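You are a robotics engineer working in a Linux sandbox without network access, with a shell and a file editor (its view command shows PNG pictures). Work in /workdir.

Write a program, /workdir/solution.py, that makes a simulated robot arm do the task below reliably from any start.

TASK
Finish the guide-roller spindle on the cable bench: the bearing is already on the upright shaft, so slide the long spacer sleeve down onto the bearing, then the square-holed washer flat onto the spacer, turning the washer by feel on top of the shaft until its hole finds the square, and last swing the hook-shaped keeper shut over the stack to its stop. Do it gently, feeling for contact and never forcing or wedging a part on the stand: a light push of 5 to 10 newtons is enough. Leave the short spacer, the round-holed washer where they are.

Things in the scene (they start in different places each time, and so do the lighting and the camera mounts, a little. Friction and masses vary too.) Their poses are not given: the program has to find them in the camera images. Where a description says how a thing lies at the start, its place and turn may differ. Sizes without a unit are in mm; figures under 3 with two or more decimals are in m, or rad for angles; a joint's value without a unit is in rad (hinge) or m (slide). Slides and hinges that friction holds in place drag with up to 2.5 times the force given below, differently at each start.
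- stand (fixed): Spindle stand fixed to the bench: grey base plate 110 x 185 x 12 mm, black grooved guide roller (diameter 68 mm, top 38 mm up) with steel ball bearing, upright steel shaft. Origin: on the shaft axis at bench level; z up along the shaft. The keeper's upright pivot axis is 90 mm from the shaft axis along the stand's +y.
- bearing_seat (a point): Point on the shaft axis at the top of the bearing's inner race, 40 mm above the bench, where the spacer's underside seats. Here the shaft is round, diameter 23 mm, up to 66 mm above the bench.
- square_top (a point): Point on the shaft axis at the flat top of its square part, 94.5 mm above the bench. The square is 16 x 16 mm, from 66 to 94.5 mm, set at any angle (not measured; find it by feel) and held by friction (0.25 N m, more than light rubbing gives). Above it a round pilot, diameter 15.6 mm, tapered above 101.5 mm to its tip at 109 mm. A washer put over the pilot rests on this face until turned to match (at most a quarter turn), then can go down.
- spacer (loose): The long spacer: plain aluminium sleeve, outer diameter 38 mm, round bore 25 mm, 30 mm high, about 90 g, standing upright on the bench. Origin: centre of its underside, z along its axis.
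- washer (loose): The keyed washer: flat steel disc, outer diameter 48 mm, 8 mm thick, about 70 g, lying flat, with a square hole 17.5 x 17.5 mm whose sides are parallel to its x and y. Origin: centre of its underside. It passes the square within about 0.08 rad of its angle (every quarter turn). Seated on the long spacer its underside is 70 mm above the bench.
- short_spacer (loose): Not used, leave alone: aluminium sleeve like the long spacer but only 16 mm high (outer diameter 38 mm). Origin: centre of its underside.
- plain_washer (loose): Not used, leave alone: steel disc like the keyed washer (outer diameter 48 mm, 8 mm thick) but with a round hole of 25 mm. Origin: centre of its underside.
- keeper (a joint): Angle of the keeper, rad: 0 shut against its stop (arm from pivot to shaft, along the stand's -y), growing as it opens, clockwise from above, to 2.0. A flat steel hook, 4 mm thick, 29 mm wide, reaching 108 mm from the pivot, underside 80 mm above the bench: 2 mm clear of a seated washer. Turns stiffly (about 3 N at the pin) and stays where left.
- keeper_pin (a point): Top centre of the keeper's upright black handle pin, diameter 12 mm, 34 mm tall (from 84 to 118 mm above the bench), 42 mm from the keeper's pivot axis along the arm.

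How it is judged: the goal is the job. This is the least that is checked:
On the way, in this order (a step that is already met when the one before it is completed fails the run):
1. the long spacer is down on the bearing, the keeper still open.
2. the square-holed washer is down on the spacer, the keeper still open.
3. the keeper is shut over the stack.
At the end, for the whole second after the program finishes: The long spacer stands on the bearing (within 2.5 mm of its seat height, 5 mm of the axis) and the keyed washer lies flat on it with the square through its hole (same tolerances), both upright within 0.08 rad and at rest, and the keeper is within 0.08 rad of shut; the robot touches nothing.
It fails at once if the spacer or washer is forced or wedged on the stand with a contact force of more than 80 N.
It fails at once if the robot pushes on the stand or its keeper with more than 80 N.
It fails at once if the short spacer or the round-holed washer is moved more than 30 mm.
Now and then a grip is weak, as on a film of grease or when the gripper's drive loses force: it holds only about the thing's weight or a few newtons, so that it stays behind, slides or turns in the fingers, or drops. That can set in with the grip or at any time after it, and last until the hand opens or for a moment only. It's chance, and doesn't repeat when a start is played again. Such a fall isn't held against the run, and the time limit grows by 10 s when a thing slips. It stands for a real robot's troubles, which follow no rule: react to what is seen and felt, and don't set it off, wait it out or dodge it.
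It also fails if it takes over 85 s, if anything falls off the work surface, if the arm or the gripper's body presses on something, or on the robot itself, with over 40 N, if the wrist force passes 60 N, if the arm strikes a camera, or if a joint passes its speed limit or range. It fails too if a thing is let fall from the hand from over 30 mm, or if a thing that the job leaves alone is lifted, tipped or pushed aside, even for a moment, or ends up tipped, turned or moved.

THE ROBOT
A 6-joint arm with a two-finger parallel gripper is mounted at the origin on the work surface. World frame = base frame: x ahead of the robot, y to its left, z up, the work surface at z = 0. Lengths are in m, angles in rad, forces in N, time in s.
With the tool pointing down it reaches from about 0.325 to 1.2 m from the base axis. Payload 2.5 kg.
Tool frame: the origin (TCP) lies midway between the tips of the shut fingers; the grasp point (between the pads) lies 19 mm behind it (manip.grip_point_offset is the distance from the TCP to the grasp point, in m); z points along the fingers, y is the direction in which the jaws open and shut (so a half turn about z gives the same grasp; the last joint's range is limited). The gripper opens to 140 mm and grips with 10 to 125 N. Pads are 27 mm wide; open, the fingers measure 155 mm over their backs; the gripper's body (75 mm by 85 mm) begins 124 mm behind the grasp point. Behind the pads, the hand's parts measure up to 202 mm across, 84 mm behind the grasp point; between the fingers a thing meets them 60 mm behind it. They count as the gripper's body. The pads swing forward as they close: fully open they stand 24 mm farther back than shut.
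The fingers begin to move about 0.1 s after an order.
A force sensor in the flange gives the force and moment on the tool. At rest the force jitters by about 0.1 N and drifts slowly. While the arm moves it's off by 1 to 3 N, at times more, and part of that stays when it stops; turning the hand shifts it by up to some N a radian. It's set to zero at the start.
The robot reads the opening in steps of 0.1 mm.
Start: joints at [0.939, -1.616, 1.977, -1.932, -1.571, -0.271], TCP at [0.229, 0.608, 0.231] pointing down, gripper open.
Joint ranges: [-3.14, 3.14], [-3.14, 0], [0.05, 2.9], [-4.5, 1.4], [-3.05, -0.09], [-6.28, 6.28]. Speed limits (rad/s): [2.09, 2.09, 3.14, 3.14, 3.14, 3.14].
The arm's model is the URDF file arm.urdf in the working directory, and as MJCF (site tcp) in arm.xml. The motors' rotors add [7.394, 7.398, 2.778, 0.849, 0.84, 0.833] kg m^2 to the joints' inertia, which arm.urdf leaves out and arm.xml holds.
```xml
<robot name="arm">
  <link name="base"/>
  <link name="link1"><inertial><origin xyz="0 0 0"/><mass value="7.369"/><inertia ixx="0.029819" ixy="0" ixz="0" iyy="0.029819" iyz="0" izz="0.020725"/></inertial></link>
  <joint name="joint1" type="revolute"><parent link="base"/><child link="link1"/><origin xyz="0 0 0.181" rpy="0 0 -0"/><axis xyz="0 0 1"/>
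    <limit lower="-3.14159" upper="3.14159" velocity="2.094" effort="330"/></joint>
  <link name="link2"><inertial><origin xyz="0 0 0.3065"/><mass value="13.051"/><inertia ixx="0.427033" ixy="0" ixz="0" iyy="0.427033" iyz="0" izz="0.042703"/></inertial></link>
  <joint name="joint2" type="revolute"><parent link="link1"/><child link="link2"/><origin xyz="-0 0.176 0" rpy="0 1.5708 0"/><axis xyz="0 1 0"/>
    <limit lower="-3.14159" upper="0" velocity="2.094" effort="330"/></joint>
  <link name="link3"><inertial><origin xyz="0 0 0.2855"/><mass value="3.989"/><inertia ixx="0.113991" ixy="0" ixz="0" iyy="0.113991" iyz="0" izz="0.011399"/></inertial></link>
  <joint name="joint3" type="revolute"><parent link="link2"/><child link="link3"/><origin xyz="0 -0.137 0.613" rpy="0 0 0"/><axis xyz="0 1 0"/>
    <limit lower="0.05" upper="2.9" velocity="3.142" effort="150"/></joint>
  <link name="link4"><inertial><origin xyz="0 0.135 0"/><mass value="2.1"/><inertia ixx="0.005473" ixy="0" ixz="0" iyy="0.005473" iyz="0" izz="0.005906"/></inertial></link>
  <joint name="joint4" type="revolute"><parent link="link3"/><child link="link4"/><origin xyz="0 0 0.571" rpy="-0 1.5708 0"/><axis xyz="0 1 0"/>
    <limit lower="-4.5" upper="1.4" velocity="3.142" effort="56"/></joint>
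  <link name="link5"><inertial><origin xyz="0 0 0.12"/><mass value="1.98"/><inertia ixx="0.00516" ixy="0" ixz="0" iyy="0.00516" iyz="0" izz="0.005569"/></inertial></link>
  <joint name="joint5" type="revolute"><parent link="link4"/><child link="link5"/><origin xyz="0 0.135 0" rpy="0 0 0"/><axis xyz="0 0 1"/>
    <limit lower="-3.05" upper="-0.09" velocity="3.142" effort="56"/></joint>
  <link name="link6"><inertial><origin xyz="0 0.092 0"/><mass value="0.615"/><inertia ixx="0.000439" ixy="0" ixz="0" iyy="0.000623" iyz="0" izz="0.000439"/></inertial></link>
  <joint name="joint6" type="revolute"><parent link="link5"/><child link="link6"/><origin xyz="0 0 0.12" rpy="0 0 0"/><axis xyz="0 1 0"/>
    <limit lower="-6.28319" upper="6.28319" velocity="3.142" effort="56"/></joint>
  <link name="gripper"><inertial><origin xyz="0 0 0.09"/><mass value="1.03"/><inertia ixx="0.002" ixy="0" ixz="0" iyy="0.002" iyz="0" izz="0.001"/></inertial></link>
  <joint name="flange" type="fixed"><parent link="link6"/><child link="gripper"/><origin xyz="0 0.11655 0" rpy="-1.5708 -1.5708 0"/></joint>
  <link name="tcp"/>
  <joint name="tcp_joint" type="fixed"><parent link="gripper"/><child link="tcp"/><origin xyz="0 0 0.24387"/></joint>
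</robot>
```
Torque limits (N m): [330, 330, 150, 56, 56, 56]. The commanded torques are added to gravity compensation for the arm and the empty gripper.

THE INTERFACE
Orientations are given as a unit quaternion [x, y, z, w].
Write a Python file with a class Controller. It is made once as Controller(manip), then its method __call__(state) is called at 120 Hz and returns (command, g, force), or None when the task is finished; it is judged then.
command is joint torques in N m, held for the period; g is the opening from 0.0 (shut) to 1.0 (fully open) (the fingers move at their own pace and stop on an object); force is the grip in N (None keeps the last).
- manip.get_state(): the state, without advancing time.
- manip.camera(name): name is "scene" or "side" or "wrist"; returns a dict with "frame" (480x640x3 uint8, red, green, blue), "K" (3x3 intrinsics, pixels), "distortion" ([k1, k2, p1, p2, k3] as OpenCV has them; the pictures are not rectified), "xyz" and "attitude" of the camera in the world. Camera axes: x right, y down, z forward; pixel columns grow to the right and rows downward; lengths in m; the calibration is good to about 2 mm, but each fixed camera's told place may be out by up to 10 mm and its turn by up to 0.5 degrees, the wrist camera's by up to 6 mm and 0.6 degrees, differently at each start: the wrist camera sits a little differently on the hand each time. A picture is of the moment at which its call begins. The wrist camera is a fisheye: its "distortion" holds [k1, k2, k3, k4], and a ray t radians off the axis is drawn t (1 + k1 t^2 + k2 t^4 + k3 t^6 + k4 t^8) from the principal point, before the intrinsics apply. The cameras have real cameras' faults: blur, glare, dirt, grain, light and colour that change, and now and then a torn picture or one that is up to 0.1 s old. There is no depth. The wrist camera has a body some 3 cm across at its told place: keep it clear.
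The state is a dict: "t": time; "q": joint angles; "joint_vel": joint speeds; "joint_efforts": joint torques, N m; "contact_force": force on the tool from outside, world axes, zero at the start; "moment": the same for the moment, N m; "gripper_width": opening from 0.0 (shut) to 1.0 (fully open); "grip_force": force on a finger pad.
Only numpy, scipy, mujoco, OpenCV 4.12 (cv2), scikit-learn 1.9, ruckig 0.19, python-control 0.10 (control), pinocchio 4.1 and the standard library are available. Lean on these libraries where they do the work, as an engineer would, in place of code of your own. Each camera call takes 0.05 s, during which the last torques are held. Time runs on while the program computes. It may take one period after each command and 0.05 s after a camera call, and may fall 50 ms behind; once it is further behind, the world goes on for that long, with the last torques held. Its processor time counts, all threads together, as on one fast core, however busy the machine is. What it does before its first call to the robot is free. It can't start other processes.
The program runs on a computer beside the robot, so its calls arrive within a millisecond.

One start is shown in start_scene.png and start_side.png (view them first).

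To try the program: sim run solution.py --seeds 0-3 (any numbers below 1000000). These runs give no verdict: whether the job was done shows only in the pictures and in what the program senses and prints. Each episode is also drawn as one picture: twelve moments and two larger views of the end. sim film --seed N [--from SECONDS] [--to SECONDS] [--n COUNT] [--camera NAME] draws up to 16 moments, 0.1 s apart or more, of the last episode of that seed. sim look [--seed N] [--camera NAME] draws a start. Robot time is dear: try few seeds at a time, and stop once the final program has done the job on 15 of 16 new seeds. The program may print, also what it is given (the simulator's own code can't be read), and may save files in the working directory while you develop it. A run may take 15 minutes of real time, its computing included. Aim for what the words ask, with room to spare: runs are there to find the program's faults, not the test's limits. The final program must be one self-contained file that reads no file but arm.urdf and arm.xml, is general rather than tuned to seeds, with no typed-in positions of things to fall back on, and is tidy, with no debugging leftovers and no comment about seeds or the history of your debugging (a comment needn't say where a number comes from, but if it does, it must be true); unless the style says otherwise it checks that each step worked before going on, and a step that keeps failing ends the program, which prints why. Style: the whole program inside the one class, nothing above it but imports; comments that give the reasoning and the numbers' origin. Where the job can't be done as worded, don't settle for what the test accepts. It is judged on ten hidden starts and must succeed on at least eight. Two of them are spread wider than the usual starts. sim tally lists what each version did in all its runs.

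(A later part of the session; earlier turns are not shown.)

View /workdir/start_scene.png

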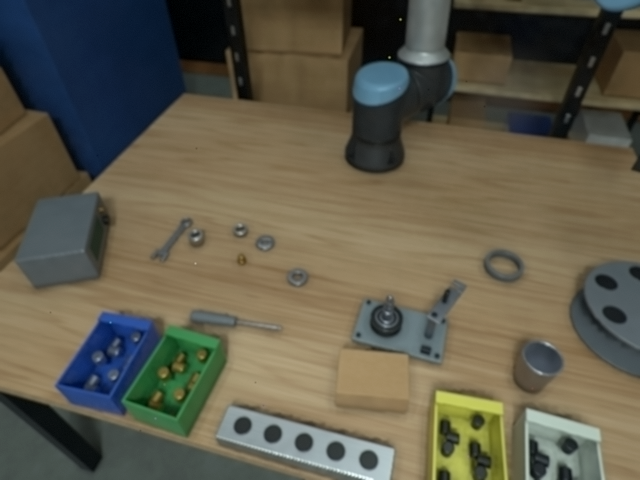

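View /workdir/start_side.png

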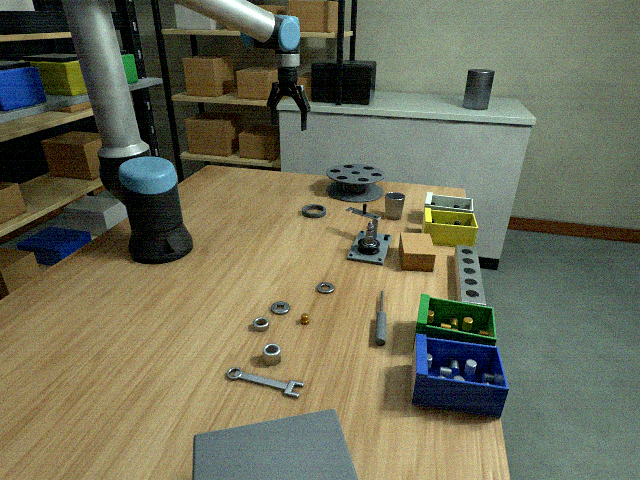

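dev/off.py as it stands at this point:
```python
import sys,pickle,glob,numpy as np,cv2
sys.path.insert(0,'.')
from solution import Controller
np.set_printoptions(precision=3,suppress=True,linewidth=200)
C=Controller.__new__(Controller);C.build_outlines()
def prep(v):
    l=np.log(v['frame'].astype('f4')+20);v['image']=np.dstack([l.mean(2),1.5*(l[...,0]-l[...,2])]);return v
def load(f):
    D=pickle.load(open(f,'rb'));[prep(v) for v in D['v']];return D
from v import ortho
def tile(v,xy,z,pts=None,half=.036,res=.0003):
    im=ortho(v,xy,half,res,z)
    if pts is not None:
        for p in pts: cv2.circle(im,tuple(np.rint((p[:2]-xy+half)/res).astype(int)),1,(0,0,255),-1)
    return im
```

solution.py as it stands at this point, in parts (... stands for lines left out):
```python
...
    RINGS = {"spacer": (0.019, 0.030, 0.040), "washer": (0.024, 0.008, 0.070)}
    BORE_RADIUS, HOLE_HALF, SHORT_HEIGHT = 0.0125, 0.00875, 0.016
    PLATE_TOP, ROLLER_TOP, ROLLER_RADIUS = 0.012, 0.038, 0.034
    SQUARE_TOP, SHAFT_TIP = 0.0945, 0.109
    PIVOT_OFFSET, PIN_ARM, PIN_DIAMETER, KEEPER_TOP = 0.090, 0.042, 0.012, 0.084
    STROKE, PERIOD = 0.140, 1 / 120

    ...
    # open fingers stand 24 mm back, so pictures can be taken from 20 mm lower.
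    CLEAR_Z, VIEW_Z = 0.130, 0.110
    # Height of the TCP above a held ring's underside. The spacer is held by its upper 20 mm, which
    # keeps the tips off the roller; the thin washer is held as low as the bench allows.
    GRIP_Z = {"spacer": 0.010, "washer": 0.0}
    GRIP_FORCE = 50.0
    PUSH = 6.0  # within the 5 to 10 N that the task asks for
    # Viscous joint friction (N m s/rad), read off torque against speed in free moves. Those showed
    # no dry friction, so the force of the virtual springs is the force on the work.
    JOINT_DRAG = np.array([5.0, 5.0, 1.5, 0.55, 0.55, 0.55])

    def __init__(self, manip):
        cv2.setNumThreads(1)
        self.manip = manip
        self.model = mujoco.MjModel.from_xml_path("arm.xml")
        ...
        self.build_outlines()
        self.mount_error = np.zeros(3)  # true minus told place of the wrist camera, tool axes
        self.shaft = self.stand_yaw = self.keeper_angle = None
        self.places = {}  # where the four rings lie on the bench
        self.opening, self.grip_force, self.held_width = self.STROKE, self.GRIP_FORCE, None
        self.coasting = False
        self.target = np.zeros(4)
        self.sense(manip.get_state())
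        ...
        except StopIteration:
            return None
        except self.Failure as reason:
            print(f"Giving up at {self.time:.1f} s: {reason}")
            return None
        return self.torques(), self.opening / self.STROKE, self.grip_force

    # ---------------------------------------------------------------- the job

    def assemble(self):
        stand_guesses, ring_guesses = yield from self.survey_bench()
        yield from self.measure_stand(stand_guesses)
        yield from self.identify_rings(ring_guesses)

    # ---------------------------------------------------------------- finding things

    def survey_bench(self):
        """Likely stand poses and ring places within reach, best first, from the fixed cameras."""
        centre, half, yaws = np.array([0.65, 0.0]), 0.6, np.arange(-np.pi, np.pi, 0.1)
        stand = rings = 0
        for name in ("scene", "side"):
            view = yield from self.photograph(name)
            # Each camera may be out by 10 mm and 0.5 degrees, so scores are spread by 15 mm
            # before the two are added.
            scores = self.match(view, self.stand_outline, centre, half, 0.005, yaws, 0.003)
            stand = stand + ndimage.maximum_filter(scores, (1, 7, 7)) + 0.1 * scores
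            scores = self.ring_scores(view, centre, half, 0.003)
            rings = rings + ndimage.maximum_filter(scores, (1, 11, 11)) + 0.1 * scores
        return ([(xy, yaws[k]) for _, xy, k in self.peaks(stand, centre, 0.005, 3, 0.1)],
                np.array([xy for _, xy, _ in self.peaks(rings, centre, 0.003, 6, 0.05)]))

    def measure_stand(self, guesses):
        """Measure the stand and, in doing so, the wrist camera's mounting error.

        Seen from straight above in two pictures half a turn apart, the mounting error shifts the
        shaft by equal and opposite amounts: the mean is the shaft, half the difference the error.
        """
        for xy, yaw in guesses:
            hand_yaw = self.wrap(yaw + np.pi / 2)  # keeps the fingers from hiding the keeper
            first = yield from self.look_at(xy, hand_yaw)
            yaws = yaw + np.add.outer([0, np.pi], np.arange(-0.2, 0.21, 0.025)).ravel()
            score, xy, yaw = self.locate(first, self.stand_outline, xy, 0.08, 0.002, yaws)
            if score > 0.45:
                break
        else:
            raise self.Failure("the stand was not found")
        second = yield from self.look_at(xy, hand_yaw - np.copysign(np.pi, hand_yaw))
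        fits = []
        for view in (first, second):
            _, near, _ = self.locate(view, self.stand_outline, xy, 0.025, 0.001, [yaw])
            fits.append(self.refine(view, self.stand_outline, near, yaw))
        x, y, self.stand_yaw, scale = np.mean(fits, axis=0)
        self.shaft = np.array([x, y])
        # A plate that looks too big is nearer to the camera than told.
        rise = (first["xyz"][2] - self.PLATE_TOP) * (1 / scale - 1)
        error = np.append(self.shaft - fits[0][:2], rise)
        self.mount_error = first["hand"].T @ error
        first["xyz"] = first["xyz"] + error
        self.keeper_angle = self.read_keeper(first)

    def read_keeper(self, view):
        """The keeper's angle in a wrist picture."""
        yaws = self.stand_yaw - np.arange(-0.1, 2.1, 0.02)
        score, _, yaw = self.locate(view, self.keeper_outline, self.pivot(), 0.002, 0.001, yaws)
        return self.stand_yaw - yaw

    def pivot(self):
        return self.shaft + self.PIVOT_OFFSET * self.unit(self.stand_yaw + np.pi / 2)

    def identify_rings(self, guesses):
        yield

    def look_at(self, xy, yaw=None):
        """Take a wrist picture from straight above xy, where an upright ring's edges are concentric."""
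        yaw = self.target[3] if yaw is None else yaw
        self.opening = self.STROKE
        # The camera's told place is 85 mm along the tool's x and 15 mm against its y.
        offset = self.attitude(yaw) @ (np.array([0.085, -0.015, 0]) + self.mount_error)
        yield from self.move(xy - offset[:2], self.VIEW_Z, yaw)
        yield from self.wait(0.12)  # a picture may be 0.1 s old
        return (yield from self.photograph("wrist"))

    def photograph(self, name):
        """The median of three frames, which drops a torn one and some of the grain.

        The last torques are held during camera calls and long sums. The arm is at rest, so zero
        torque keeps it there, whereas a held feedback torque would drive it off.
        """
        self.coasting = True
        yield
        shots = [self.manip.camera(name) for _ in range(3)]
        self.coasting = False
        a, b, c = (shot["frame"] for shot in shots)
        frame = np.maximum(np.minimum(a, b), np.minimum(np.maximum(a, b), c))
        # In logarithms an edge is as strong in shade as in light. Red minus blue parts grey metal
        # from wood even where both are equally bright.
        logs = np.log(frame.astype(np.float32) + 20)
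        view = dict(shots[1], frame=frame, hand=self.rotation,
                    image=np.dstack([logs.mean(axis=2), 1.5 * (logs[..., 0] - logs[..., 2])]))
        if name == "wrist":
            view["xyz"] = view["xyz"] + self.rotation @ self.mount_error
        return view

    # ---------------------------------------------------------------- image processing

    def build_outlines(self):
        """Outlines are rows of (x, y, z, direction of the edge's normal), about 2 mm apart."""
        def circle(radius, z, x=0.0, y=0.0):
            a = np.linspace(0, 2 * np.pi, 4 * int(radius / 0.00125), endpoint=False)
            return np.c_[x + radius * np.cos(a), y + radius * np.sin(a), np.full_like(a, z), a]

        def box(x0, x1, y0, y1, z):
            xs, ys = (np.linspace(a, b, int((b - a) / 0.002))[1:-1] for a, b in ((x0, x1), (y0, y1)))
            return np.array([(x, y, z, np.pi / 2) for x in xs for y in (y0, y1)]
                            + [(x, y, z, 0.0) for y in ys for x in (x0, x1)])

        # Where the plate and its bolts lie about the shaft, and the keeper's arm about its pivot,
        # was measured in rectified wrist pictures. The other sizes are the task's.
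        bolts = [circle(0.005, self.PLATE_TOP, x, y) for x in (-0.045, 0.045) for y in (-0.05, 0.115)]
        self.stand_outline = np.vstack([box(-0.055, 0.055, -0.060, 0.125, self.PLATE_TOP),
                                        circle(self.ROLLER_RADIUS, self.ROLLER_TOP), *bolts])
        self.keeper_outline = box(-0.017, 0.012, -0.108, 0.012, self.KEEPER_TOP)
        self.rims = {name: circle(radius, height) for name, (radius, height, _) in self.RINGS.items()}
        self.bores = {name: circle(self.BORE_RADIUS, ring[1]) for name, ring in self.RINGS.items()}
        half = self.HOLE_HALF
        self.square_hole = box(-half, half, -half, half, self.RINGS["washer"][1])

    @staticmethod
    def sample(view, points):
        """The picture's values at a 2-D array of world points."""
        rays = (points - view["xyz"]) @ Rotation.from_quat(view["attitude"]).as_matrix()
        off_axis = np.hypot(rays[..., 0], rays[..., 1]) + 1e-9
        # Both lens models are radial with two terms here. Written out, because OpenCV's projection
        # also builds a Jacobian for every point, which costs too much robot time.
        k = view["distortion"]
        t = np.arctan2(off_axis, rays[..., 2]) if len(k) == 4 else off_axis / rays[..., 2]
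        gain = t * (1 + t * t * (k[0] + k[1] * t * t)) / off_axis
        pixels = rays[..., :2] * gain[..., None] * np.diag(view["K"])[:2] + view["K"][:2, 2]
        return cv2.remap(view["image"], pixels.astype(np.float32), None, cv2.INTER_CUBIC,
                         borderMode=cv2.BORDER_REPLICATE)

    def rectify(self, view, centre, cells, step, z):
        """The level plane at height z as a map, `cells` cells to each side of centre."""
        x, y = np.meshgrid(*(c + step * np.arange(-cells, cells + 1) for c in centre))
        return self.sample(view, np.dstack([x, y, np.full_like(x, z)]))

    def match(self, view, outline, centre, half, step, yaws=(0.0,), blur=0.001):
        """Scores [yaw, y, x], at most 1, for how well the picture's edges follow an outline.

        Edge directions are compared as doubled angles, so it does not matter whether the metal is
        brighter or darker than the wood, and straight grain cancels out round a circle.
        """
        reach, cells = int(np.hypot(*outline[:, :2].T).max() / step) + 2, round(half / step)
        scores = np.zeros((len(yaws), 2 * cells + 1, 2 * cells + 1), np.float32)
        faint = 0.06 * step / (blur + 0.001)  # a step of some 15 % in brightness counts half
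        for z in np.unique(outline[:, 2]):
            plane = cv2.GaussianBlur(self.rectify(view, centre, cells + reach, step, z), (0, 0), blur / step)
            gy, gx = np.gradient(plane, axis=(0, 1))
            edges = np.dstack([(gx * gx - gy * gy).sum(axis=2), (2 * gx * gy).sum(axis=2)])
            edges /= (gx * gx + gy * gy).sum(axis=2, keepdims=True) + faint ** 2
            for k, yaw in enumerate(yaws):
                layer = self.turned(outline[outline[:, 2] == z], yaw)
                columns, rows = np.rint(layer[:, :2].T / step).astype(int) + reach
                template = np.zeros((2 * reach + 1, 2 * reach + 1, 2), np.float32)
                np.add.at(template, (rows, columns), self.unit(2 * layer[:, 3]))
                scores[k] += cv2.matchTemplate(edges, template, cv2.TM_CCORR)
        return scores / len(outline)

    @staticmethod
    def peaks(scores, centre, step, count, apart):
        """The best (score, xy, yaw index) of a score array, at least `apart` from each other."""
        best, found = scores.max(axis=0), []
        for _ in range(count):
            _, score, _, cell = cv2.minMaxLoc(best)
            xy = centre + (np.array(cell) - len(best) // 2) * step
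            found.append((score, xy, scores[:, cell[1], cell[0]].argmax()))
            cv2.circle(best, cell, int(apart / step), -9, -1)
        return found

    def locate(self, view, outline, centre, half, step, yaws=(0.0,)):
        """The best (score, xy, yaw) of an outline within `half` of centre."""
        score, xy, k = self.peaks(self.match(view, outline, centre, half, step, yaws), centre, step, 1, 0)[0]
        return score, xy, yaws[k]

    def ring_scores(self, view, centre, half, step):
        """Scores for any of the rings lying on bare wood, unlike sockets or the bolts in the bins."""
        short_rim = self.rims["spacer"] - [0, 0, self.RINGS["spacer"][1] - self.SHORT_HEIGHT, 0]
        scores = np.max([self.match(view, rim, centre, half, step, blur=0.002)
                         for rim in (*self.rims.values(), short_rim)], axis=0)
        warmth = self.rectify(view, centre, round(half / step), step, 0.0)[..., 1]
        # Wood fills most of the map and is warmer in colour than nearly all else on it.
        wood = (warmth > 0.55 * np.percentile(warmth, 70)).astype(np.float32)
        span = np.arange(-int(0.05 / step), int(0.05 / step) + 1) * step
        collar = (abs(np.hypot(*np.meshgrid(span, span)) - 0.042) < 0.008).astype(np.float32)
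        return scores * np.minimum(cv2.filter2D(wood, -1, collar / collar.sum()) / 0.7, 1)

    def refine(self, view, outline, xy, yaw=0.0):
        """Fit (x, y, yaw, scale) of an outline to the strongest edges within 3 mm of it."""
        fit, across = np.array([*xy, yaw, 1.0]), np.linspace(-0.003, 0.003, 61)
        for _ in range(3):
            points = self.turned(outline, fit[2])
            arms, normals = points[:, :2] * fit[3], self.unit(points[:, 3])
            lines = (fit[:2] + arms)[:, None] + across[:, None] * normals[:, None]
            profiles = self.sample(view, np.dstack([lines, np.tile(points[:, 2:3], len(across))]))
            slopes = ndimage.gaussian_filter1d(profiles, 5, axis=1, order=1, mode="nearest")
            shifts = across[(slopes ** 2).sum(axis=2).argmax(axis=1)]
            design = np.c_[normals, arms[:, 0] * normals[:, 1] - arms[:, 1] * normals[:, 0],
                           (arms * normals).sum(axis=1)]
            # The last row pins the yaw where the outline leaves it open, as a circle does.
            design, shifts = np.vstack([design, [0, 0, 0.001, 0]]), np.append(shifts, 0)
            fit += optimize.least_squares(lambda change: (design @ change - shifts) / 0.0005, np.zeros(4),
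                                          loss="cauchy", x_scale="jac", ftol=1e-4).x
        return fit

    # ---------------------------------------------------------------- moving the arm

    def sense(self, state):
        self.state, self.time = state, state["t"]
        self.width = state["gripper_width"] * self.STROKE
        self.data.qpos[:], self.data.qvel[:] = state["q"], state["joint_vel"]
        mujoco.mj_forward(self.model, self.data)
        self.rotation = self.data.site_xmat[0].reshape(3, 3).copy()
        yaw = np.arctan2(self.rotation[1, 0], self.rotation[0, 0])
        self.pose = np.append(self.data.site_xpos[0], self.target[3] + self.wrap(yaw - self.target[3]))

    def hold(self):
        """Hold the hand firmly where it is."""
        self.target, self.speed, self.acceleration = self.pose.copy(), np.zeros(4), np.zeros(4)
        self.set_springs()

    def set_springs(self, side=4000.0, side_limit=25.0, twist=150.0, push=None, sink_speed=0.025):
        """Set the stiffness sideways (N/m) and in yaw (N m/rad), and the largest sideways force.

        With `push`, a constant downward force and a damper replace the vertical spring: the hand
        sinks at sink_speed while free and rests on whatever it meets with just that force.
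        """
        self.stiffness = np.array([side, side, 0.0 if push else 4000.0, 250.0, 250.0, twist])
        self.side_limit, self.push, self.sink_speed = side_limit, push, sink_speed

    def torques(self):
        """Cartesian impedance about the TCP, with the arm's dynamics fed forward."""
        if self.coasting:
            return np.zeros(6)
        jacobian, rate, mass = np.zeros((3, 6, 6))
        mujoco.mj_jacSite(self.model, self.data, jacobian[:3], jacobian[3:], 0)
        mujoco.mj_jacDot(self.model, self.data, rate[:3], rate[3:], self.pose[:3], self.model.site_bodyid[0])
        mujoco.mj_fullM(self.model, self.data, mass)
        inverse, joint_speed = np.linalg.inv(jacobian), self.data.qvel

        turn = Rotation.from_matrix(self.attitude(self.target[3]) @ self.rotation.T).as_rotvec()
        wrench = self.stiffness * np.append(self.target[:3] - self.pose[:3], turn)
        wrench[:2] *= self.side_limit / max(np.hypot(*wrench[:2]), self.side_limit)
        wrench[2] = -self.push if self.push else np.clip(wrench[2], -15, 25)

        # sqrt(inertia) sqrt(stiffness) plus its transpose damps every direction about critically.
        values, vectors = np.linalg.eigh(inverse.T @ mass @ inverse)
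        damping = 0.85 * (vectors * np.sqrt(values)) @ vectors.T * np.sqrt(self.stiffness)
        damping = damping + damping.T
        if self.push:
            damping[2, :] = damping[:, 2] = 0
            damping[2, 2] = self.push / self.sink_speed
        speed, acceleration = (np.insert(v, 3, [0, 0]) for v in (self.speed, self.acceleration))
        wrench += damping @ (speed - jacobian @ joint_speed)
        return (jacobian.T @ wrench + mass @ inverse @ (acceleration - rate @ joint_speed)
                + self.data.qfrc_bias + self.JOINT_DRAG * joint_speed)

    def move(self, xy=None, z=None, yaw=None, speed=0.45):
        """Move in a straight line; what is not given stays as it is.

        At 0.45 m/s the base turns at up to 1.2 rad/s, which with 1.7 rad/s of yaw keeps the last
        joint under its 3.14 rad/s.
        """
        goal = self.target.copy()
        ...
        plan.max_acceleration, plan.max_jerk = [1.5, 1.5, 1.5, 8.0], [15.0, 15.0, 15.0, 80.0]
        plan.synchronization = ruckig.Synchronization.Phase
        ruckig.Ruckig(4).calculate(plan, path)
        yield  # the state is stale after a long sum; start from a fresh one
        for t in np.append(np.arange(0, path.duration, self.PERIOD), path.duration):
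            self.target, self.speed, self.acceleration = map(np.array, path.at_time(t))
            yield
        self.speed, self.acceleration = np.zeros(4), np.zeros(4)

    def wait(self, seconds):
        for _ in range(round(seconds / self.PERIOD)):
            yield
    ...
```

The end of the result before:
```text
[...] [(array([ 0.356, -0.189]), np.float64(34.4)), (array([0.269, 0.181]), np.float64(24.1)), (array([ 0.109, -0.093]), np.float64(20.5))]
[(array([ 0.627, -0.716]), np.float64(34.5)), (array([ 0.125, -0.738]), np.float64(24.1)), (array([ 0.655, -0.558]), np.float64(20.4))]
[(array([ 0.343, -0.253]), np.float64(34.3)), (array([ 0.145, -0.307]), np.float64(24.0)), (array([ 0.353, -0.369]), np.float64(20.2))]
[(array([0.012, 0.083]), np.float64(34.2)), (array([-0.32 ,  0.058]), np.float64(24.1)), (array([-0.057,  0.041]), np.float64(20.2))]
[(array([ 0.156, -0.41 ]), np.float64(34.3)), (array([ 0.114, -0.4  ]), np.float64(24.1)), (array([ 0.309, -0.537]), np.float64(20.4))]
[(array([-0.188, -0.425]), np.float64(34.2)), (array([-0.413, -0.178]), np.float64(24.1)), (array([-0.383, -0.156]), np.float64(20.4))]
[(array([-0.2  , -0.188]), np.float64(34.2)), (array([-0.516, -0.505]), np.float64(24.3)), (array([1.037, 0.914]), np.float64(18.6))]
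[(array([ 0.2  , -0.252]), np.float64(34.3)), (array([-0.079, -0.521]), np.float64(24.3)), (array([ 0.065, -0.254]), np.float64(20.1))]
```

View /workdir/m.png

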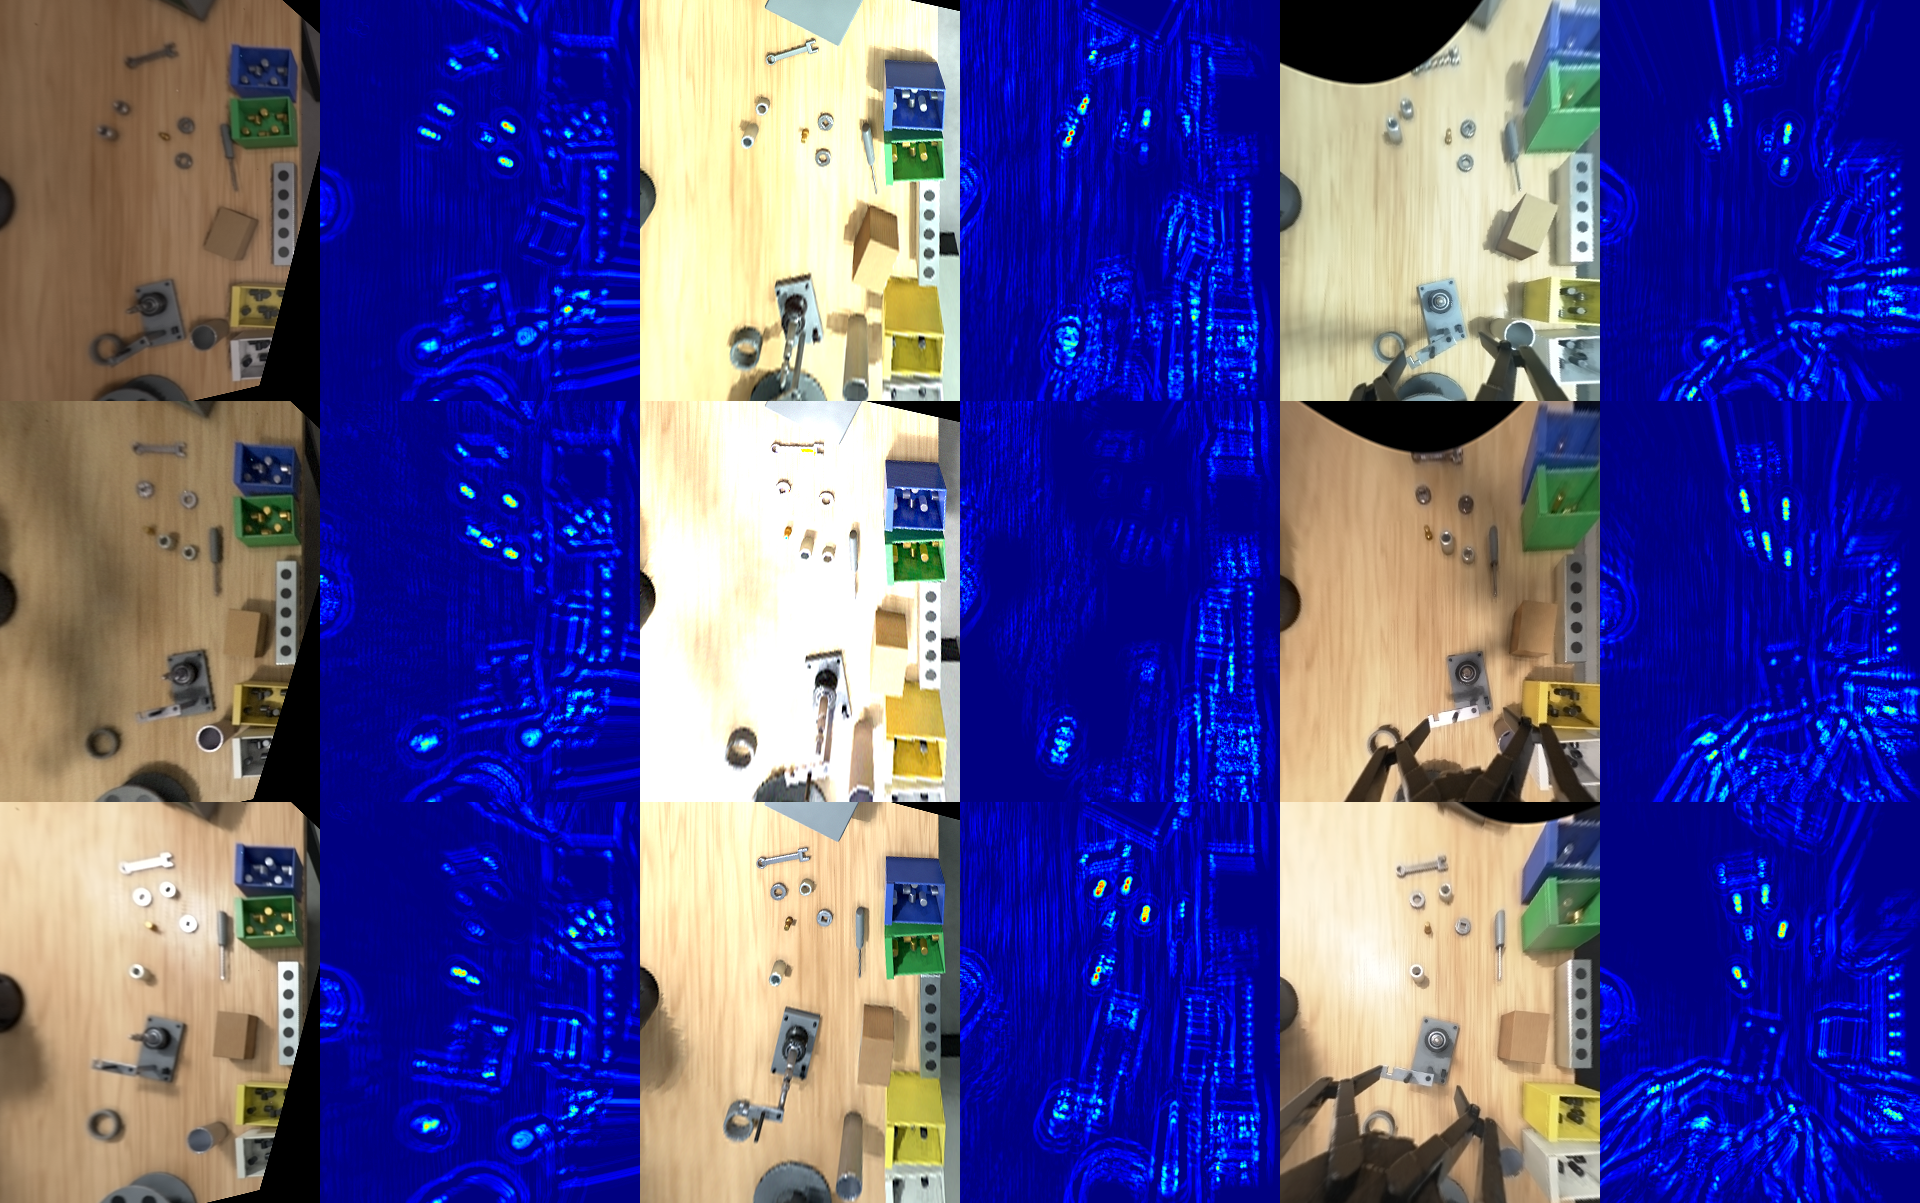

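```bash
cd /workdir; cat > dev/ed1.py <<'E'
s=open('solution.py').read()
def rep(a,b):
    global s
    assert s.count(a)==1,a
    s=s.replace(a,b)
def between(a,b,c):
    global s
    i=s.index(a);j=s.index(b,i);s=s[:i]+c+s[j:]
rep('''    SQUARE_TOP, SHAFT_TIP = 0.0945, 0.109
''','''    ROUND_TOP, SQUARE_TOP, SHAFT_TIP = 0.066, 0.0945, 0.109
''')
rep('''    # keeps the tips off the roller; the thin washer is held as low as the bench allows.
    GRIP_Z = {"spacer": 0.010, "washer": 0.0}
''','''    # keeps the tips off the roller. At the washer's width the tips stand 1.7 mm back (measured by
    # touching the bench), so they take it 1.2 mm above the bench.
    GRIP_Z = {"spacer": 0.010, "washer": -0.0005}
''')
rep('''that the task asks for
''','''that the task asks for
    # The rotors make the hand act like tens of kilograms: meeting the bench at 20 mm/s gave a peak
    # of 60 N. So it creeps wherever a ledge may be met, and is only quicker in between.
    CREEP, GLIDE = 0.004, 0.018
    # The square of bench that is searched: the arm's reach ahead of its base.
    BENCH_CENTRE, BENCH_HALF, BENCH_STEP = np.array([0.6, 0.0]), 0.6, 0.003
''')
rep('''        self.places = {}  # where the four rings lie on the bench
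''','''        self.views, self.evidence = [], 0  # wrist pictures so far; map of where rings seem to be
        self.places = {}  # ring's name: (its xy on the bench, the picture taken from above it)
''')
between('    def assemble','    def measure_stand','''    def assemble(self):
        fixed_views = yield from self.survey_bench()
        yield from self.measure_stand(self.guess_stand(fixed_views))
        yield from self.find_rings({"spacer", "washer"})
        yield from self.fit_ring("spacer")
        yield from self.fit_ring("washer")
        yield from self.shut_keeper()
        self.report("the spindle is finished")

    def report(self, text):
        print(f"{self.time:5.1f} s: {text}")

    def fit_ring(self, name):
        """Get a ring onto its seat, from the bench or from wherever a slip has left it."""
        _, height, seat = self.RINGS[name]
        hung_at = None  # height of its underside if it is stuck part way down the shaft
        for _ in range(5):
            try:
                if hung_at is None:
                    yield from self.fetch(name)
                else:
                    yield from self.grasp(name, hung_at)
                underside = yield from self.thread(name)
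                if underside > self.SHAFT_TIP - 0.003:
                    # It is not over the shaft, so it would fall if let go here.
                    self.report(f"the {name} does not go over the shaft; putting it back")
                    yield from self.put_back(name)
                    continue
                yield from self.release(name)
                # Bearing the push within 1 mm of the seat's height shows that it is home.
                if abs(underside - seat) < 0.001:
                    self.report(f"the {name} is seated, underside at {1000 * underside:.1f} mm")
                    return
                self.report(f"the {name} seemed to stop at {1000 * underside:.1f} mm")
            except self.Slip:
                self.report(f"lost hold of the {name}")
                yield from self.brake()
                yield from self.release(name)
            hung_at = None
            if np.linalg.norm(self.pose[:2] - self.shaft) < 0.02:
                # The ring has moved in the fingers, so the hand's height no longer tells its own.
                underside = (yield from self.feel_top(name)) - height
                self.report(f"by touch the {name}'s underside would be at {1000 * underside:.1f} mm")
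                if abs(underside - seat) < 0.0012:
                    return
                if underside > seat:
                    hung_at = underside
        raise self.Failure(f"the {name} could not be seated")

    def fetch(self, name):
        """Pick a ring off the bench and bring it over the shaft."""
        if name not in self.places:
            yield from self.find_rings({name}, afresh=True)
        self.origin, view = self.places.pop(name)
        yield from self.rise()
        yield from self.move(self.origin, yaw=self.grasp_yaw(name, self.origin, view))
        yield from self.grasp(name, 0.0)
        yield from self.move(z=self.CLEAR_Z + self.GRIP_Z[name])
        yield from self.move(self.shaft)

    def grasp(self, name, underside):
        """Come down round a ring that is under the hand, and grip it."""
        radius, height, _ = self.RINGS[name]
        yield from self.set_fingers(2 * radius + 0.012)
        if self.target[2] > underside + height + 0.004:
            yield from self.move(z=underside + height + 0.004)
        depth = underside + self.GRIP_Z[name]
        yield from self.sink(depth, [depth])
        if self.pose[2] > depth + 0.001:
            raise self.Slip()  # the fingertips have landed on something
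        yield from self.move(z=depth)
        # The opening and the pad force show whether the ring is there and firmly held; a feeble
        # grip is let go and taken again.
        for _ in range(3):
            yield from self.set_fingers(0.0)
            if abs(self.width - 2 * radius) > 0.003:
                break
            if self.state["grip_force"] > 0.3 * self.GRIP_FORCE:
                self.held_width = 2 * radius
                return
            self.report(f"the grip on the {name} is feeble; gripping again")
            yield from self.set_fingers(2 * radius + 0.012)
        raise self.Slip()

    def release(self, name):
        self.hold()
        self.held_width = None
        yield from self.set_fingers(2 * self.RINGS[name][0] + 0.012)

    def put_back(self, name):
        yield from self.move(z=self.CLEAR_Z + self.GRIP_Z[name])
        yield from self.move(self.origin)
        yield from self.move(z=self.GRIP_Z[name] + self.RINGS[name][0])  # it may hang low or askew
        yield from self.sink(self.GRIP_Z[name], [self.GRIP_Z[name]])
        yield from self.release(name)

    def thread(self, name):
        """Work the held ring down the shaft; returns the height at which its underside ends up."""
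        seat, grip = self.RINGS[name][2], self.GRIP_Z[name]
        # The spacer's bore clears the pilot by 4.7 mm, more than the camera errs. The washer's
        # hole has only 1 mm, so it may well meet the lower end of the taper.
        ledges = [self.SQUARE_TOP, seat] + ([self.ROUND_TOP] if name == "spacer" else [0.102])
        centres = []
        for _ in range(6):
            yield from self.sink(seat + grip - 0.002, np.add(ledges, grip), side=1000.0, twist=10.0)
            underside = self.pose[2] - grip
            if underside < seat + 0.001 or len(centres) == 3:
                break
            centre = None
            if name == "washer" and underside > self.SQUARE_TOP - 0.003:
                centre = yield from self.centre_on_pilot()
            if centre is not None:
                centres.append((centre, self.target[3]))
                yield from self.turn_onto_square(centres)
            elif not (yield from self.spiral(0.008 if underside > self.SHAFT_TIP - 0.003 else 0.004)):
                break
        return self.pose[2] - grip

    def spiral(self, radius):
        """Rub the ring outwards in a spiral on the ledge that stopped it; True once it drops."""
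        start = self.pose.copy()
        self.set_springs(side=3000.0, side_limit=self.PUSH, twist=10.0, sink_speed=self.CREEP)
        # A pitch of 1.3 mm cannot step over a window 2 mm wide; one turn takes a second.
        for turns in np.arange(0, radius / 0.0013, self.PERIOD):
            self.target[:2] = start[:2] + 0.0013 * turns * self.unit(2 * np.pi * turns)
            yield
            if self.pose[2] < start[2] - 0.0008:
                self.hold()
                return True
        self.hold()
        return False

    def centre_on_pilot(self):
        """The hand's xy that centres the washer on the pilot, or None if no pilot is in its hole.

        Off centre by 0.75 mm the hole would pass the square at no angle. So the washer is lifted
        clear and run lightly round the pilot, and the middle of that path is the centre.
        """
        start, path = self.pose[:2].copy(), []
        yield from self.move(z=self.pose[2] + 0.001)
        self.set_springs(side=1500.0, side_limit=3.5)
        for turns in np.arange(0, 1.35, self.PERIOD / 1.4):
            self.target[:2] = start + 0.004 * min(4 * turns, 1) * self.unit(2 * np.pi * turns)
            yield
            if turns > 0.35:
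                path.append(self.pose[:2])
        low, high = np.min(path, axis=0), np.max(path, axis=0)
        self.target[:2] = self.pose[:2]
        self.set_springs()
        yield from self.move((low + high) / 2)
        return (low + high) / 2 if np.max(high - low) < 0.0045 else None

    def turn_onto_square(self, centres):
        """Turn the washer on the square's top, by a little over a quarter turn, until it drops.

        The jaws centre the washer across the pads, but along them it may be offset. Centres felt
        at two yaws reveal that offset; with only one, the last row takes it as nil.
        """
        design = [np.c_[np.eye(2), self.unit(yaw)] for _, yaw in centres] + [[0, 0, 0.2]]
        *axis, offset = np.linalg.lstsq(np.vstack(design), np.hstack([xy for xy, _ in centres] + [0]),
                                        rcond=None)[0]
        floor = self.pose[2] - 0.0025
        yield from self.sink(floor, [floor + 0.001])
        if self.pose[2] <= floor:
            return  # centring alone has let it pass
        rest, start = self.pose[2], self.target[3]
        self.set_springs(side_limit=self.PUSH, twist=30.0, sink_speed=self.CREEP)
        # Creeping 0.5 mm takes about 0.15 s, in which 0.4 rad/s crosses nearly half of the 0.16 rad
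        # window: the turn stops near its middle. Turning towards yaw 0 spares the joint's range.
        rate = -np.copysign(0.4, start)
        while rate or self.speed[3]:
            if self.pose[2] < rest - 0.0005 or abs(self.target[3] - start) > np.pi / 2 + 0.15:
                rate = 0.0
            speed = np.clip(rate, self.speed[3] - 5 * self.PERIOD, self.speed[3] + 5 * self.PERIOD)
            self.acceleration[3], self.speed[3] = (speed - self.speed[3]) / self.PERIOD, speed
            self.target[3] += speed * self.PERIOD
            self.target[:2] = axis + offset * self.unit(self.target[3])
            yield
        self.acceleration[3] = 0.0

    def feel_top(self, name):
        """The height of the topmost ring on the shaft, by touching it with the fingertips.

        Opened to 28 mm they pass the 23 mm shaft and land on either ring. If this ring is not on
        the shaft they end below where its top should be.
        """
        _, height, seat = self.RINGS[name]
        yield from self.move(z=self.CLEAR_Z)
        yield from self.move(self.shaft)
        yield from self.set_fingers(0.028)
        yield from self.sink(seat + height - 0.003, np.add([self.SQUARE_TOP, self.ROUND_TOP, seat], height))
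        top = self.pose[2]
        yield from self.move(z=top + 0.003)
        return top

    def shut_keeper(self):
        """Lead the keeper's pin along its arc to the stop, and check the result in a picture."""
        for push in (10.0, 12.0, 14.0):  # the hinge drags with up to 7.5 N at the pin
            yield from self.rise()
            yield from self.swing_keeper(push)
            yield from self.set_fingers(0.034)
            yield from self.rise()
            view = yield from self.look_at(self.pin_place(self.keeper_angle))
            felt, self.keeper_angle = self.keeper_angle, self.read_keeper(view)
            self.report(f"the keeper stopped at {felt:.2f} rad by feel, {self.keeper_angle:.2f} rad by sight")
            if self.keeper_angle < 0.05:
                return
        raise self.Failure("the keeper does not shut")

    def swing_keeper(self, push):
        """Cage the pin between the pads and push it round with at most `push` newtons.

        The pads face along the arc and leave 1 mm of play, so nothing depends on the grip's
        friction, and an error in the pivot's place cannot load the hinge.
        """
        start = self.keeper_angle
        yaw = self.stand_yaw - np.pi / 2 - start
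        yaw = self.nearest_yaw(yaw + start / 2) - start / 2
        self.opening = 0.034
        yield from self.move(self.pin_place(start), yaw=yaw)
        depth = self.KEEPER_TOP + 0.016  # well above the arm, with half the pin between the pads
        yield from self.move(z=self.CLEAR_Z - 0.009)
        yield from self.sink(depth, [depth])
        if self.pose[2] > depth + 0.002:
            return  # a fingertip has landed on the pin
        yield from self.set_fingers(self.PIN_DIAMETER + 0.001)
        self.set_springs(side=2500.0, side_limit=push)
        angle, rate, history = start, 0.0, []
        while len(history) < 50 or history[-50] - history[-1] > 0.004:
            arm = self.pose[:2] - self.pivot()
            self.keeper_angle = self.wrap(self.stand_yaw - np.pi / 2 - np.arctan2(arm[1], arm[0]))
            history.append(self.keeper_angle)
            # 0.7 rad/s is 30 mm/s at the pin; it creeps over the last 0.05 rad. The target leads
            # by no more than gives the full push.
            wanted = np.clip(3 * (self.keeper_angle - 0.02), self.CREEP / self.PIN_ARM, 0.7)
            rate = min(wanted, rate + self.PERIOD)
            angle = max(angle - rate * self.PERIOD, self.keeper_angle - push / 2500 / self.PIN_ARM, -0.25)
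            self.target[:2], self.target[3] = self.pin_place(angle), yaw + start - max(angle, 0)
            yield
        self.hold()

    def pin_place(self, angle):
        return self.pivot() + self.PIN_ARM * self.unit(self.stand_yaw - np.pi / 2 - angle)

    # ---------------------------------------------------------------- finding things

    def survey_bench(self):
        """Start the map of likely ring places anew from the fixed cameras; returns their pictures."""
        views = [(yield from self.photograph("scene")), (yield from self.photograph("side"))]
        self.views, self.evidence = [], sum(map(self.ring_evidence, views))
        return views

    def guess_stand(self, views):
        """The three likeliest (xy, yaw) of the stand in the fixed cameras' pictures."""
        yaws, total = np.arange(-np.pi, np.pi, 0.1), 0
        for view in views:
            scores = self.match(view, self.stand_outline, self.BENCH_CENTRE, self.BENCH_HALF, 0.005, yaws, 0.003)
            # Each camera may be out by 10 mm and 0.5 degrees, so its scores are spread by 15 mm.
            total = total + ndimage.maximum_filter(scores, (1, 7, 7)) + 0.1 * scores
        return [(xy, yaws[k]) for _, xy, k in self.peaks(total, self.BENCH_CENTRE, 0.005, 3, 0.1)]

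''')
rep('''self.refine(view, self.stand_outline, near, yaw))''','''self.refine(view, np.vstack([self.stand_outline, self.bearing_outline]), near, yaw))''')
rep('''        first["xyz"] = first["xyz"] + error
        self.keeper_angle = self.read_keeper(first)
''','''        for view in (first, second):
            view["xyz"] = view["xyz"] + view["hand"] @ self.mount_error
        self.keeper_angle = self.read_keeper(first)
        self.note(second)
''')
rep('''np.arange(-0.1, 2.1, 0.02)
        score, _, yaw = self.locate(view, self.keeper_outline, self.pivot(), 0.002, 0.001, yaws)
''','''np.arange(-0.1, 2.1, 0.02)
        score, _, yaw = self.locate(view, self.keeper_outline, self.pivot(), 0.002, 0.001, yaws)
        if score < 0.25:
            raise self.Failure("the keeper cannot be made out")
''')
between('    def identify_rings','    def look_at','''    def note(self, view):
        self.views.append(view)
        self.evidence = self.evidence + self.ring_evidence(view)

    def find_rings(self, names, afresh=False):
        """Inspect the likeliest places from straight above until the named rings are known.

        Every picture adds to the map, so false leads fade. After a slip the map is made `afresh`,
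        beginning where the hand is.
        """
        if afresh:
            view = yield from self.look_at(self.pose[:2].copy())
            yield from self.survey_bench()
            self.note(view)
        visited = [self.shaft] + [xy for xy, _ in self.places.values()]
        sleeves = []
        for _ in range(10):
            leads = [(score - 0.5 * np.linalg.norm(xy - self.pose[:2]), *xy)
                     for score, xy, _ in self.peaks(self.evidence, self.BENCH_CENTRE, self.BENCH_STEP, 25, 0.04)
                     if 0.3 < np.linalg.norm(xy) < 1.0 and np.linalg.norm(xy - visited, axis=1).min() > 0.033]
            if not leads:
                break
            lead = np.array(max(leads)[1:])
            view = yield from self.look_at(lead)
            kind, xy = self.read_ring(view, lead)
            self.note(view)
            if kind in names and np.linalg.norm(xy - lead) > 0.015:
                view = yield from self.look_at(xy)
                kind, xy = self.read_ring(view, xy)
            known = np.linalg.norm(xy - visited, axis=1).min() < 0.01
            visited += [lead, xy]
            if kind == "spacer" and not known:
                sleeves.append((xy, view))
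                if not self.slant_views(xy):
                    self.note((yield from self.look_at(xy - 0.12 * self.unit(self.target[3]))))
            elif kind and not known:
                self.places[kind] = (xy, view)
            # The long spacer is the taller of two sleeves; the other one is remembered so that it
            # is never taken for it later.
            sleeves.sort(key=lambda sleeve: self.tallness(*sleeve))
            if len(sleeves) > 1:
                self.places["short spacer"] = sleeves.pop(0)
            if sleeves and "short spacer" in self.places:
                self.places["spacer"] = sleeves.pop()
            if names <= self.places.keys():
                return
        raise self.Failure(f"not found standing on the bench: {', '.join(names - self.places.keys())}")

    def read_ring(self, view, near):
        """(kind, xy) of the ring seen from straight above; the kind is None if there is none."""
        square_yaws = np.arange(0, np.pi / 2, 0.13)
        found = {kind: self.locate(view, outline, near, 0.03, 0.001, square_yaws if kind == "washer" else [0.0])
                 for kind, outline in self.ring_outlines.items()}
        kind = max(found, key=lambda name: found[name][0])
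        score, xy, yaw = found[kind]
        if score < 0.55:
            return None, near
        # From above the two spacers look alike; tallness() tells them apart.
        return kind.replace("short ", ""), self.refine(view, self.ring_outlines[kind], xy, yaw)[:2]

    def slant_views(self, xy):
        """The wrist pictures that show a place from the side, yet near and not behind the hand."""
        offsets = [view["hand"][:2, :2].T @ (xy - view["xyz"][:2]) for view in self.views]
        return [view for view, offset in zip(self.views, offsets)
                if 0.08 < np.linalg.norm(offset) < 0.3 and offset[0] > -0.08]

    def tallness(self, xy, above):
        """Positive for the long spacer: from the side, 14 mm of height shift its top by 4 mm or more."""
        return np.mean([self.locate(view, self.ring_outlines["spacer"], xy, 0.001, 0.001)[0]
                        - self.locate(view, self.ring_outlines["short spacer"], xy, 0.001, 0.001)[0]
                        for view in self.slant_views(xy)])

    def grasp_yaw(self, name, xy, view):
        """The yaw at which both fingers come down on bare bench, with little turning."""
        radius = self.RINGS[name][0]
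        wood = np.median(self.rectify(view, xy, 20, 0.004, 0.0), axis=(0, 1))
        # The footprints of the opened fingers, with a margin of some 4 mm.
        along, across = np.meshgrid(np.linspace(-0.018, 0.018, 13),
                                    np.outer([-1, 1], radius + np.linspace(0.004, 0.02, 7)))

        def cost(yaw):
            points = np.dstack([along, across, np.zeros_like(along)]) @ self.attitude(yaw) + [*xy, 0.008]
            # Brightness counts less than colour, because shadows are no obstacle.
            clutter = np.mean(((self.sample(view, points) - wood) * [0.4, 1.0]) ** 2)
            # The knuckles stand out along the jaws' line, which should not point at a near shaft.
            to_shaft = self.shaft - xy
            knuckles = abs(to_shaft @ self.unit(yaw + np.pi / 2)) * (np.linalg.norm(to_shaft) < 0.13)
            return clutter + 0.05 * knuckles + 0.001 * abs(yaw - self.target[3])

        return min((self.nearest_yaw(yaw) for yaw in np.arange(0, np.pi, 0.1)), key=cost)

''')
rep('''        self.opening = self.STROKE
        # The camera's''','''        if self.opening < self.STROKE:
            yield from self.rise()
            yield from self.set_fingers(self.STROKE)
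        # The camera's''')
between('        self.rims =','    @staticmethod\n    def sample','''        self.bearing_outline = np.vstack([circle(radius, 0.039) for radius in (0.0203, 0.0241)])
        # In wrist pictures the rings' outer edges measure about 1 mm inside their true radius.
        (sleeve, long, _), (disc, thick, _), half = self.RINGS["spacer"], self.RINGS["washer"], self.HOLE_HALF
        self.ring_outlines = {
            kind: np.vstack([circle(radius - 0.001, z),
                             box(-half, half, -half, half, z) if kind == "washer" else circle(self.BORE_RADIUS, z)])
            for kind, radius, z in (("spacer", sleeve, long), ("short spacer", sleeve, self.SHORT_HEIGHT),
                                    ("washer", disc, thick), ("plain washer", disc, thick))}

''')
rep('''and the keeper's arm about its pivot,
        # was measured in rectified wrist pictures.''','''the keeper's arm about its pivot, and
        # the bearing's outer race were measured in rectified wrist pictures.''')
between('    def ring_scores','    def refine','''    def ring_evidence(self, view):
        """A map of the bench that is high where a picture shows a ring, spread by 12 mm for its errors."""
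        scores = np.max([self.match(view, self.ring_outlines[kind], self.BENCH_CENTRE, self.BENCH_HALF,
                                    self.BENCH_STEP, blur=0.002)
                         for kind in ("spacer", "short spacer", "plain washer")], axis=0).clip(0) ** 2
        return ndimage.maximum_filter(scores, (1, 9, 9)) + ndimage.gaussian_filter(scores, (0, 2, 2))

''')
between('    def set_springs','    def torques','''    def set_springs(self, side=4000.0, side_limit=25.0, twist=150.0, sink_speed=None):
        """Set the stiffness sideways (N/m) and in yaw (N m/rad), and the largest sideways force.

        With `sink_speed` a speed loop replaces the vertical spring: the hand sinks at that speed
        while it is free, and rests on whatever it meets with the force PUSH.
        """
        self.stiffness = np.array([side, side, 0.0 if sink_speed else 4000.0, 250.0, 250.0, twist])
        self.side_limit, self.sink_speed = side_limit, sink_speed

''')
between('        wrench[2] = -self.push','        return (jacobian.T','''        wrench[2] = np.clip(wrench[2], -15, 25)

        # sqrt(inertia) sqrt(stiffness) plus its transpose damps every direction about critically.
        values, vectors = np.linalg.eigh(inverse.T @ mass @ inverse)
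        damping = 0.85 * (vectors * np.sqrt(values)) @ vectors.T * np.sqrt(self.stiffness)
        damping = damping + damping.T
        actual = jacobian @ joint_speed
        if self.sink_speed:
            damping[2, :] = damping[:, 2] = 0
            gain = self.PUSH / self.CREEP
            # The second term damps a rebound, which the limit on the push would leave undamped.
            wrench[2] = -min(gain * (self.sink_speed + actual[2]), self.PUSH) - gain * max(actual[2], 0) / 2
        speed, acceleration = (np.insert(v, 3, [0, 0]) for v in (self.speed, self.acceleration))
        wrench += damping @ (speed - actual)
''')
rep('''    def wait(self''','''    def brake(self):
        """Come to rest smoothly from a move that was cut short."""
        if self.sink_speed or not self.speed[:3].any():
            self.hold()
        stop = self.target + 0.2 * self.speed
        yield from self.move(stop[:2], stop[2], stop[3])

    def rise(self):
        """Go straight up until the fingers, at any opening, clear the stand."""
        if self.target[2] < self.CLEAR_Z:
            yield from self.move(z=self.CLEAR_Z)

    def sink(self, floor, ledges, side=4000.0, twist=150.0):
        """Lower the TCP to `floor`, or until something bears the push; creep past the `ledges`."""
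        heights = []
        # At rest means under 0.2 mm in 0.25 s, a fifth of creeping speed.
        while self.pose[2] > floor and (len(heights) < 30 or heights[-30] - self.pose[2] > 0.0002):
            heights.append(self.pose[2])
            gap = min((self.pose[2] - z for z in ledges if self.pose[2] > z - 0.0006), default=1.0)
            self.set_springs(side, self.PUSH, twist, np.clip(10 * (gap - 0.0005), self.CREEP, self.GLIDE))
            yield
        self.target[2] = self.pose[2]
        self.set_springs(side, self.PUSH, twist)

    def set_fingers(self, opening):
        """Order an opening and wait until the fingers have reached it or stopped on something."""
        self.opening = opening
        yield from self.wait(0.15)  # they begin to move after 0.1 s
        for _ in range(30):
            before = self.width
            yield from self.wait(0.06)
            if abs(self.width - before) < 0.0002 or abs(self.width - opening) < 0.0005:
                return

    def wait(self''')
rep('''        yield  # the state is stale''','''        self.set_springs()
        yield  # the state is stale''')
rep('''    @staticmethod
    def unit''','''    def nearest_yaw(self, yaw):
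        """Of the yaws that give the same grasp, the nearest that keeps the last joint well in range."""
        now = np.clip(self.target[3], -2.0, 2.0)
        return now + self.wrap(yaw - now, np.pi)

    @staticmethod
    def unit''')
rep('''        self.opening, self.grip_force, self.held_width = self.STROKE, self.GRIP_FORCE, None
''','''        self.origin = None  # where the ring in hand was picked up
        self.opening, self.held_width = self.STROKE, None
''')
rep('self.STROKE, self.grip_force','self.STROKE, self.GRIP_FORCE')
rep('''print(f"Giving up at {self.time:.1f} s: {reason}")''','''self.report(f"giving up: {reason}")''')
rep('self.tallness(*sleeve)','self.tallness(sleeve[0])');rep('tallness(self, xy, above)','tallness(self, xy)')
open('solution.py','w').write(s)
E
python dev/ed1.py
cat > dev/an6.py <<'E'
from off import *
for f in sorted(glob.glob('data/c_*')):
    D=load(f);V=D['v'];V[3]['xyz']=V[3]['xyz']+V[3]['hand']@D['me'];print(f)
    E=sum(C.ring_evidence(V[i]) for i in (0,1,3))
    print([(round(s,2),xy) for s,xy,_ in C.peaks(E,C.BENCH_CENTRE,.003,6,.04)])
    C.views=V[3:]
    for v in V[4:8]:
        k,xy=C.read_ring(v,v['xyz'][:2]);print('  ',k,xy,np.array([C.locate(v,o,v['xyz'][:2],.03,.001,np.arange(0,1.57,.13))[0] for o in C.ring_outlines.values()]),(len(C.slant_views(xy)),C.tallness(xy)) if k=='spacer' and C.slant_views(xy) else '')
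E
python dev/an6.py
cat > dev/x2.py <<'E'
    def centre_on_pilot(s):
        n=len(s._l);c=yield from super().centre_on_pilot()
        print('  probe t %.1f'%s.time,None if c is None else (c-s.shaft)*1e3,'yaw %.2f'%s.target[3],'span',np.ptp(np.array(s._l[n:])[:,1:3],axis=0)*1e3);return c
    def spiral(s,r):
        z=s.pose[2];c=yield from super().spiral(r);print('  spiral t %.1f z %.4f'%(s.time,z),c,(s.pose[:2]-s.shaft)*1e3);return c
    def turn_onto_square(s,c):
        y=s.target[3];yield from super().turn_onto_square(c);print('  turned %.2f z %.4f'%(s.target[3]-y,s.pose[2]))
    def find_rings(s,*a,**k):
        yield from super().find_rings(*a,**k);print('  found t %.1f'%s.time,len(s.views),{n:(p[0].round(3).tolist(),round(float(s.tallness(p[0])),2) if 'spacer' in n and s.slant_views(p[0]) else '') for n,p in s.places.items()})
E
cat > dev/go.sh <<'E'
# usage: go.sh tag seeds [extra]
(cat solution.py dev/wrap.py dev/x2.py $3; echo "TAG='$1'") > dev/r.py; sim run dev/r.py --seeds $2 | sed 's/(forces smoothed.*limit)//' | grep -v 'printed:'
E
```

```text
data/c_114281.pkl
[(2.46, array([0.918, 0.093])), (2.41, array([0.918, 0.036])), (2.37, array([0.918, 0.15 ])), (2.33, array([ 0.915, -0.021])), (1.91, array([ 0.384, -0.201])), (1.88, array([ 0.6 , -0.12]))]
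   spacer [ 0.388 -0.204] [0.927 0.913 0.64  0.754] (2, np.float64(0.22946326434612274))
   spacer [ 0.422 -0.283] [0.889 0.899 0.598 0.709] (2, np.float64(-0.39142464101314545))
   washer [ 0.61  -0.232] [0.512 0.491 0.788 0.662] 
   None [0.797 0.327] [0.249 0.273 0.22  0.182] 
data/c_115224.pkl
[(2.89, array([ 0.615, -0.282])), (2.87, array([0.924, 0.039])), (2.84, array([ 0.924, -0.018])), (2.79, array([0.924, 0.096])), (2.75, array([ 0.573, -0.219])), (2.68, array([0.924, 0.153]))]
   washer [ 0.55  -0.139] [0.471 0.468 0.789 0.652] 
   plain washer [ 0.609 -0.285] [0.573 0.524 0.699 0.834] 
   spacer [ 0.571 -0.219] [0.907 0.887 0.488 0.636] (3, np.float64(0.32092248400052387))
   spacer [ 0.492 -0.273] [0.873 0.894 0.482 0.581] (3, np.float64(-0.32092610994974774))
data/c_115416.pkl
[(2.4, array([ 0.609, -0.093])), (2.31, array([ 0.555, -0.141])), (2.25, array([0.924, 0.15 ])), (2.23, array([0.924, 0.039])), (2.21, array([0.921, 0.096])), (2.17, array([ 0.921, -0.072]))]
   washer [ 0.601 -0.213] [0.554 0.51  0.859 0.702] 
   spacer [ 0.605 -0.092] [0.869 0.886 0.588 0.695] 
   spacer [ 0.553 -0.139] [0.915 0.906 0.617 0.735] 
   plain washer [ 0.445 -0.305] [0.645 0.582 0.768 0.867] 
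data/c_115787.pkl
[(2.68, array([ 0.918, -0.024])), (2.63, array([0.918, 0.033])), (2.58, array([0.918, 0.09 ])), (2.55, array([0.918, 0.147])), (2.0, array([ 0.915, -0.078])), (1.78, array([ 0.552, -0.174]))]
   None [0.359 0.426] [0.31  0.285 0.389 0.367] 
   spacer [ 0.914 -0.014] [0.609 0.6   0.377 0.418] (1, np.float64(0.21278973668813705))
   spacer [ 0.617 -0.139] [0.891 0.888 0.595 0.679] 
   None [0.86  0.174] [0.217 0.238 0.167 0.16 ] 
data/c_118524.pkl
[(2.84, array([0.921, 0.093])), (2.83, array([ 0.462, -0.093])), (2.82, array([0.921, 0.147])), (2.8, array([0.921, 0.036])), (2.76, array([ 0.921, -0.021])), (2.66, array([ 0.921, -0.075]))]
   spacer [ 0.463 -0.085] [0.893 0.884 0.519 0.673] (1, np.float64(0.5254800021648407))
   spacer [ 0.547 -0.334] [0.89  0.905 0.597 0.66 ] (2, np.float64(-0.45225751399993896))
   plain washer [ 0.461 -0.317] [0.639 0.6   0.725 0.83 ] 
   None [0.365 0.357] [0.289 0.277 0.365 0.349]
```

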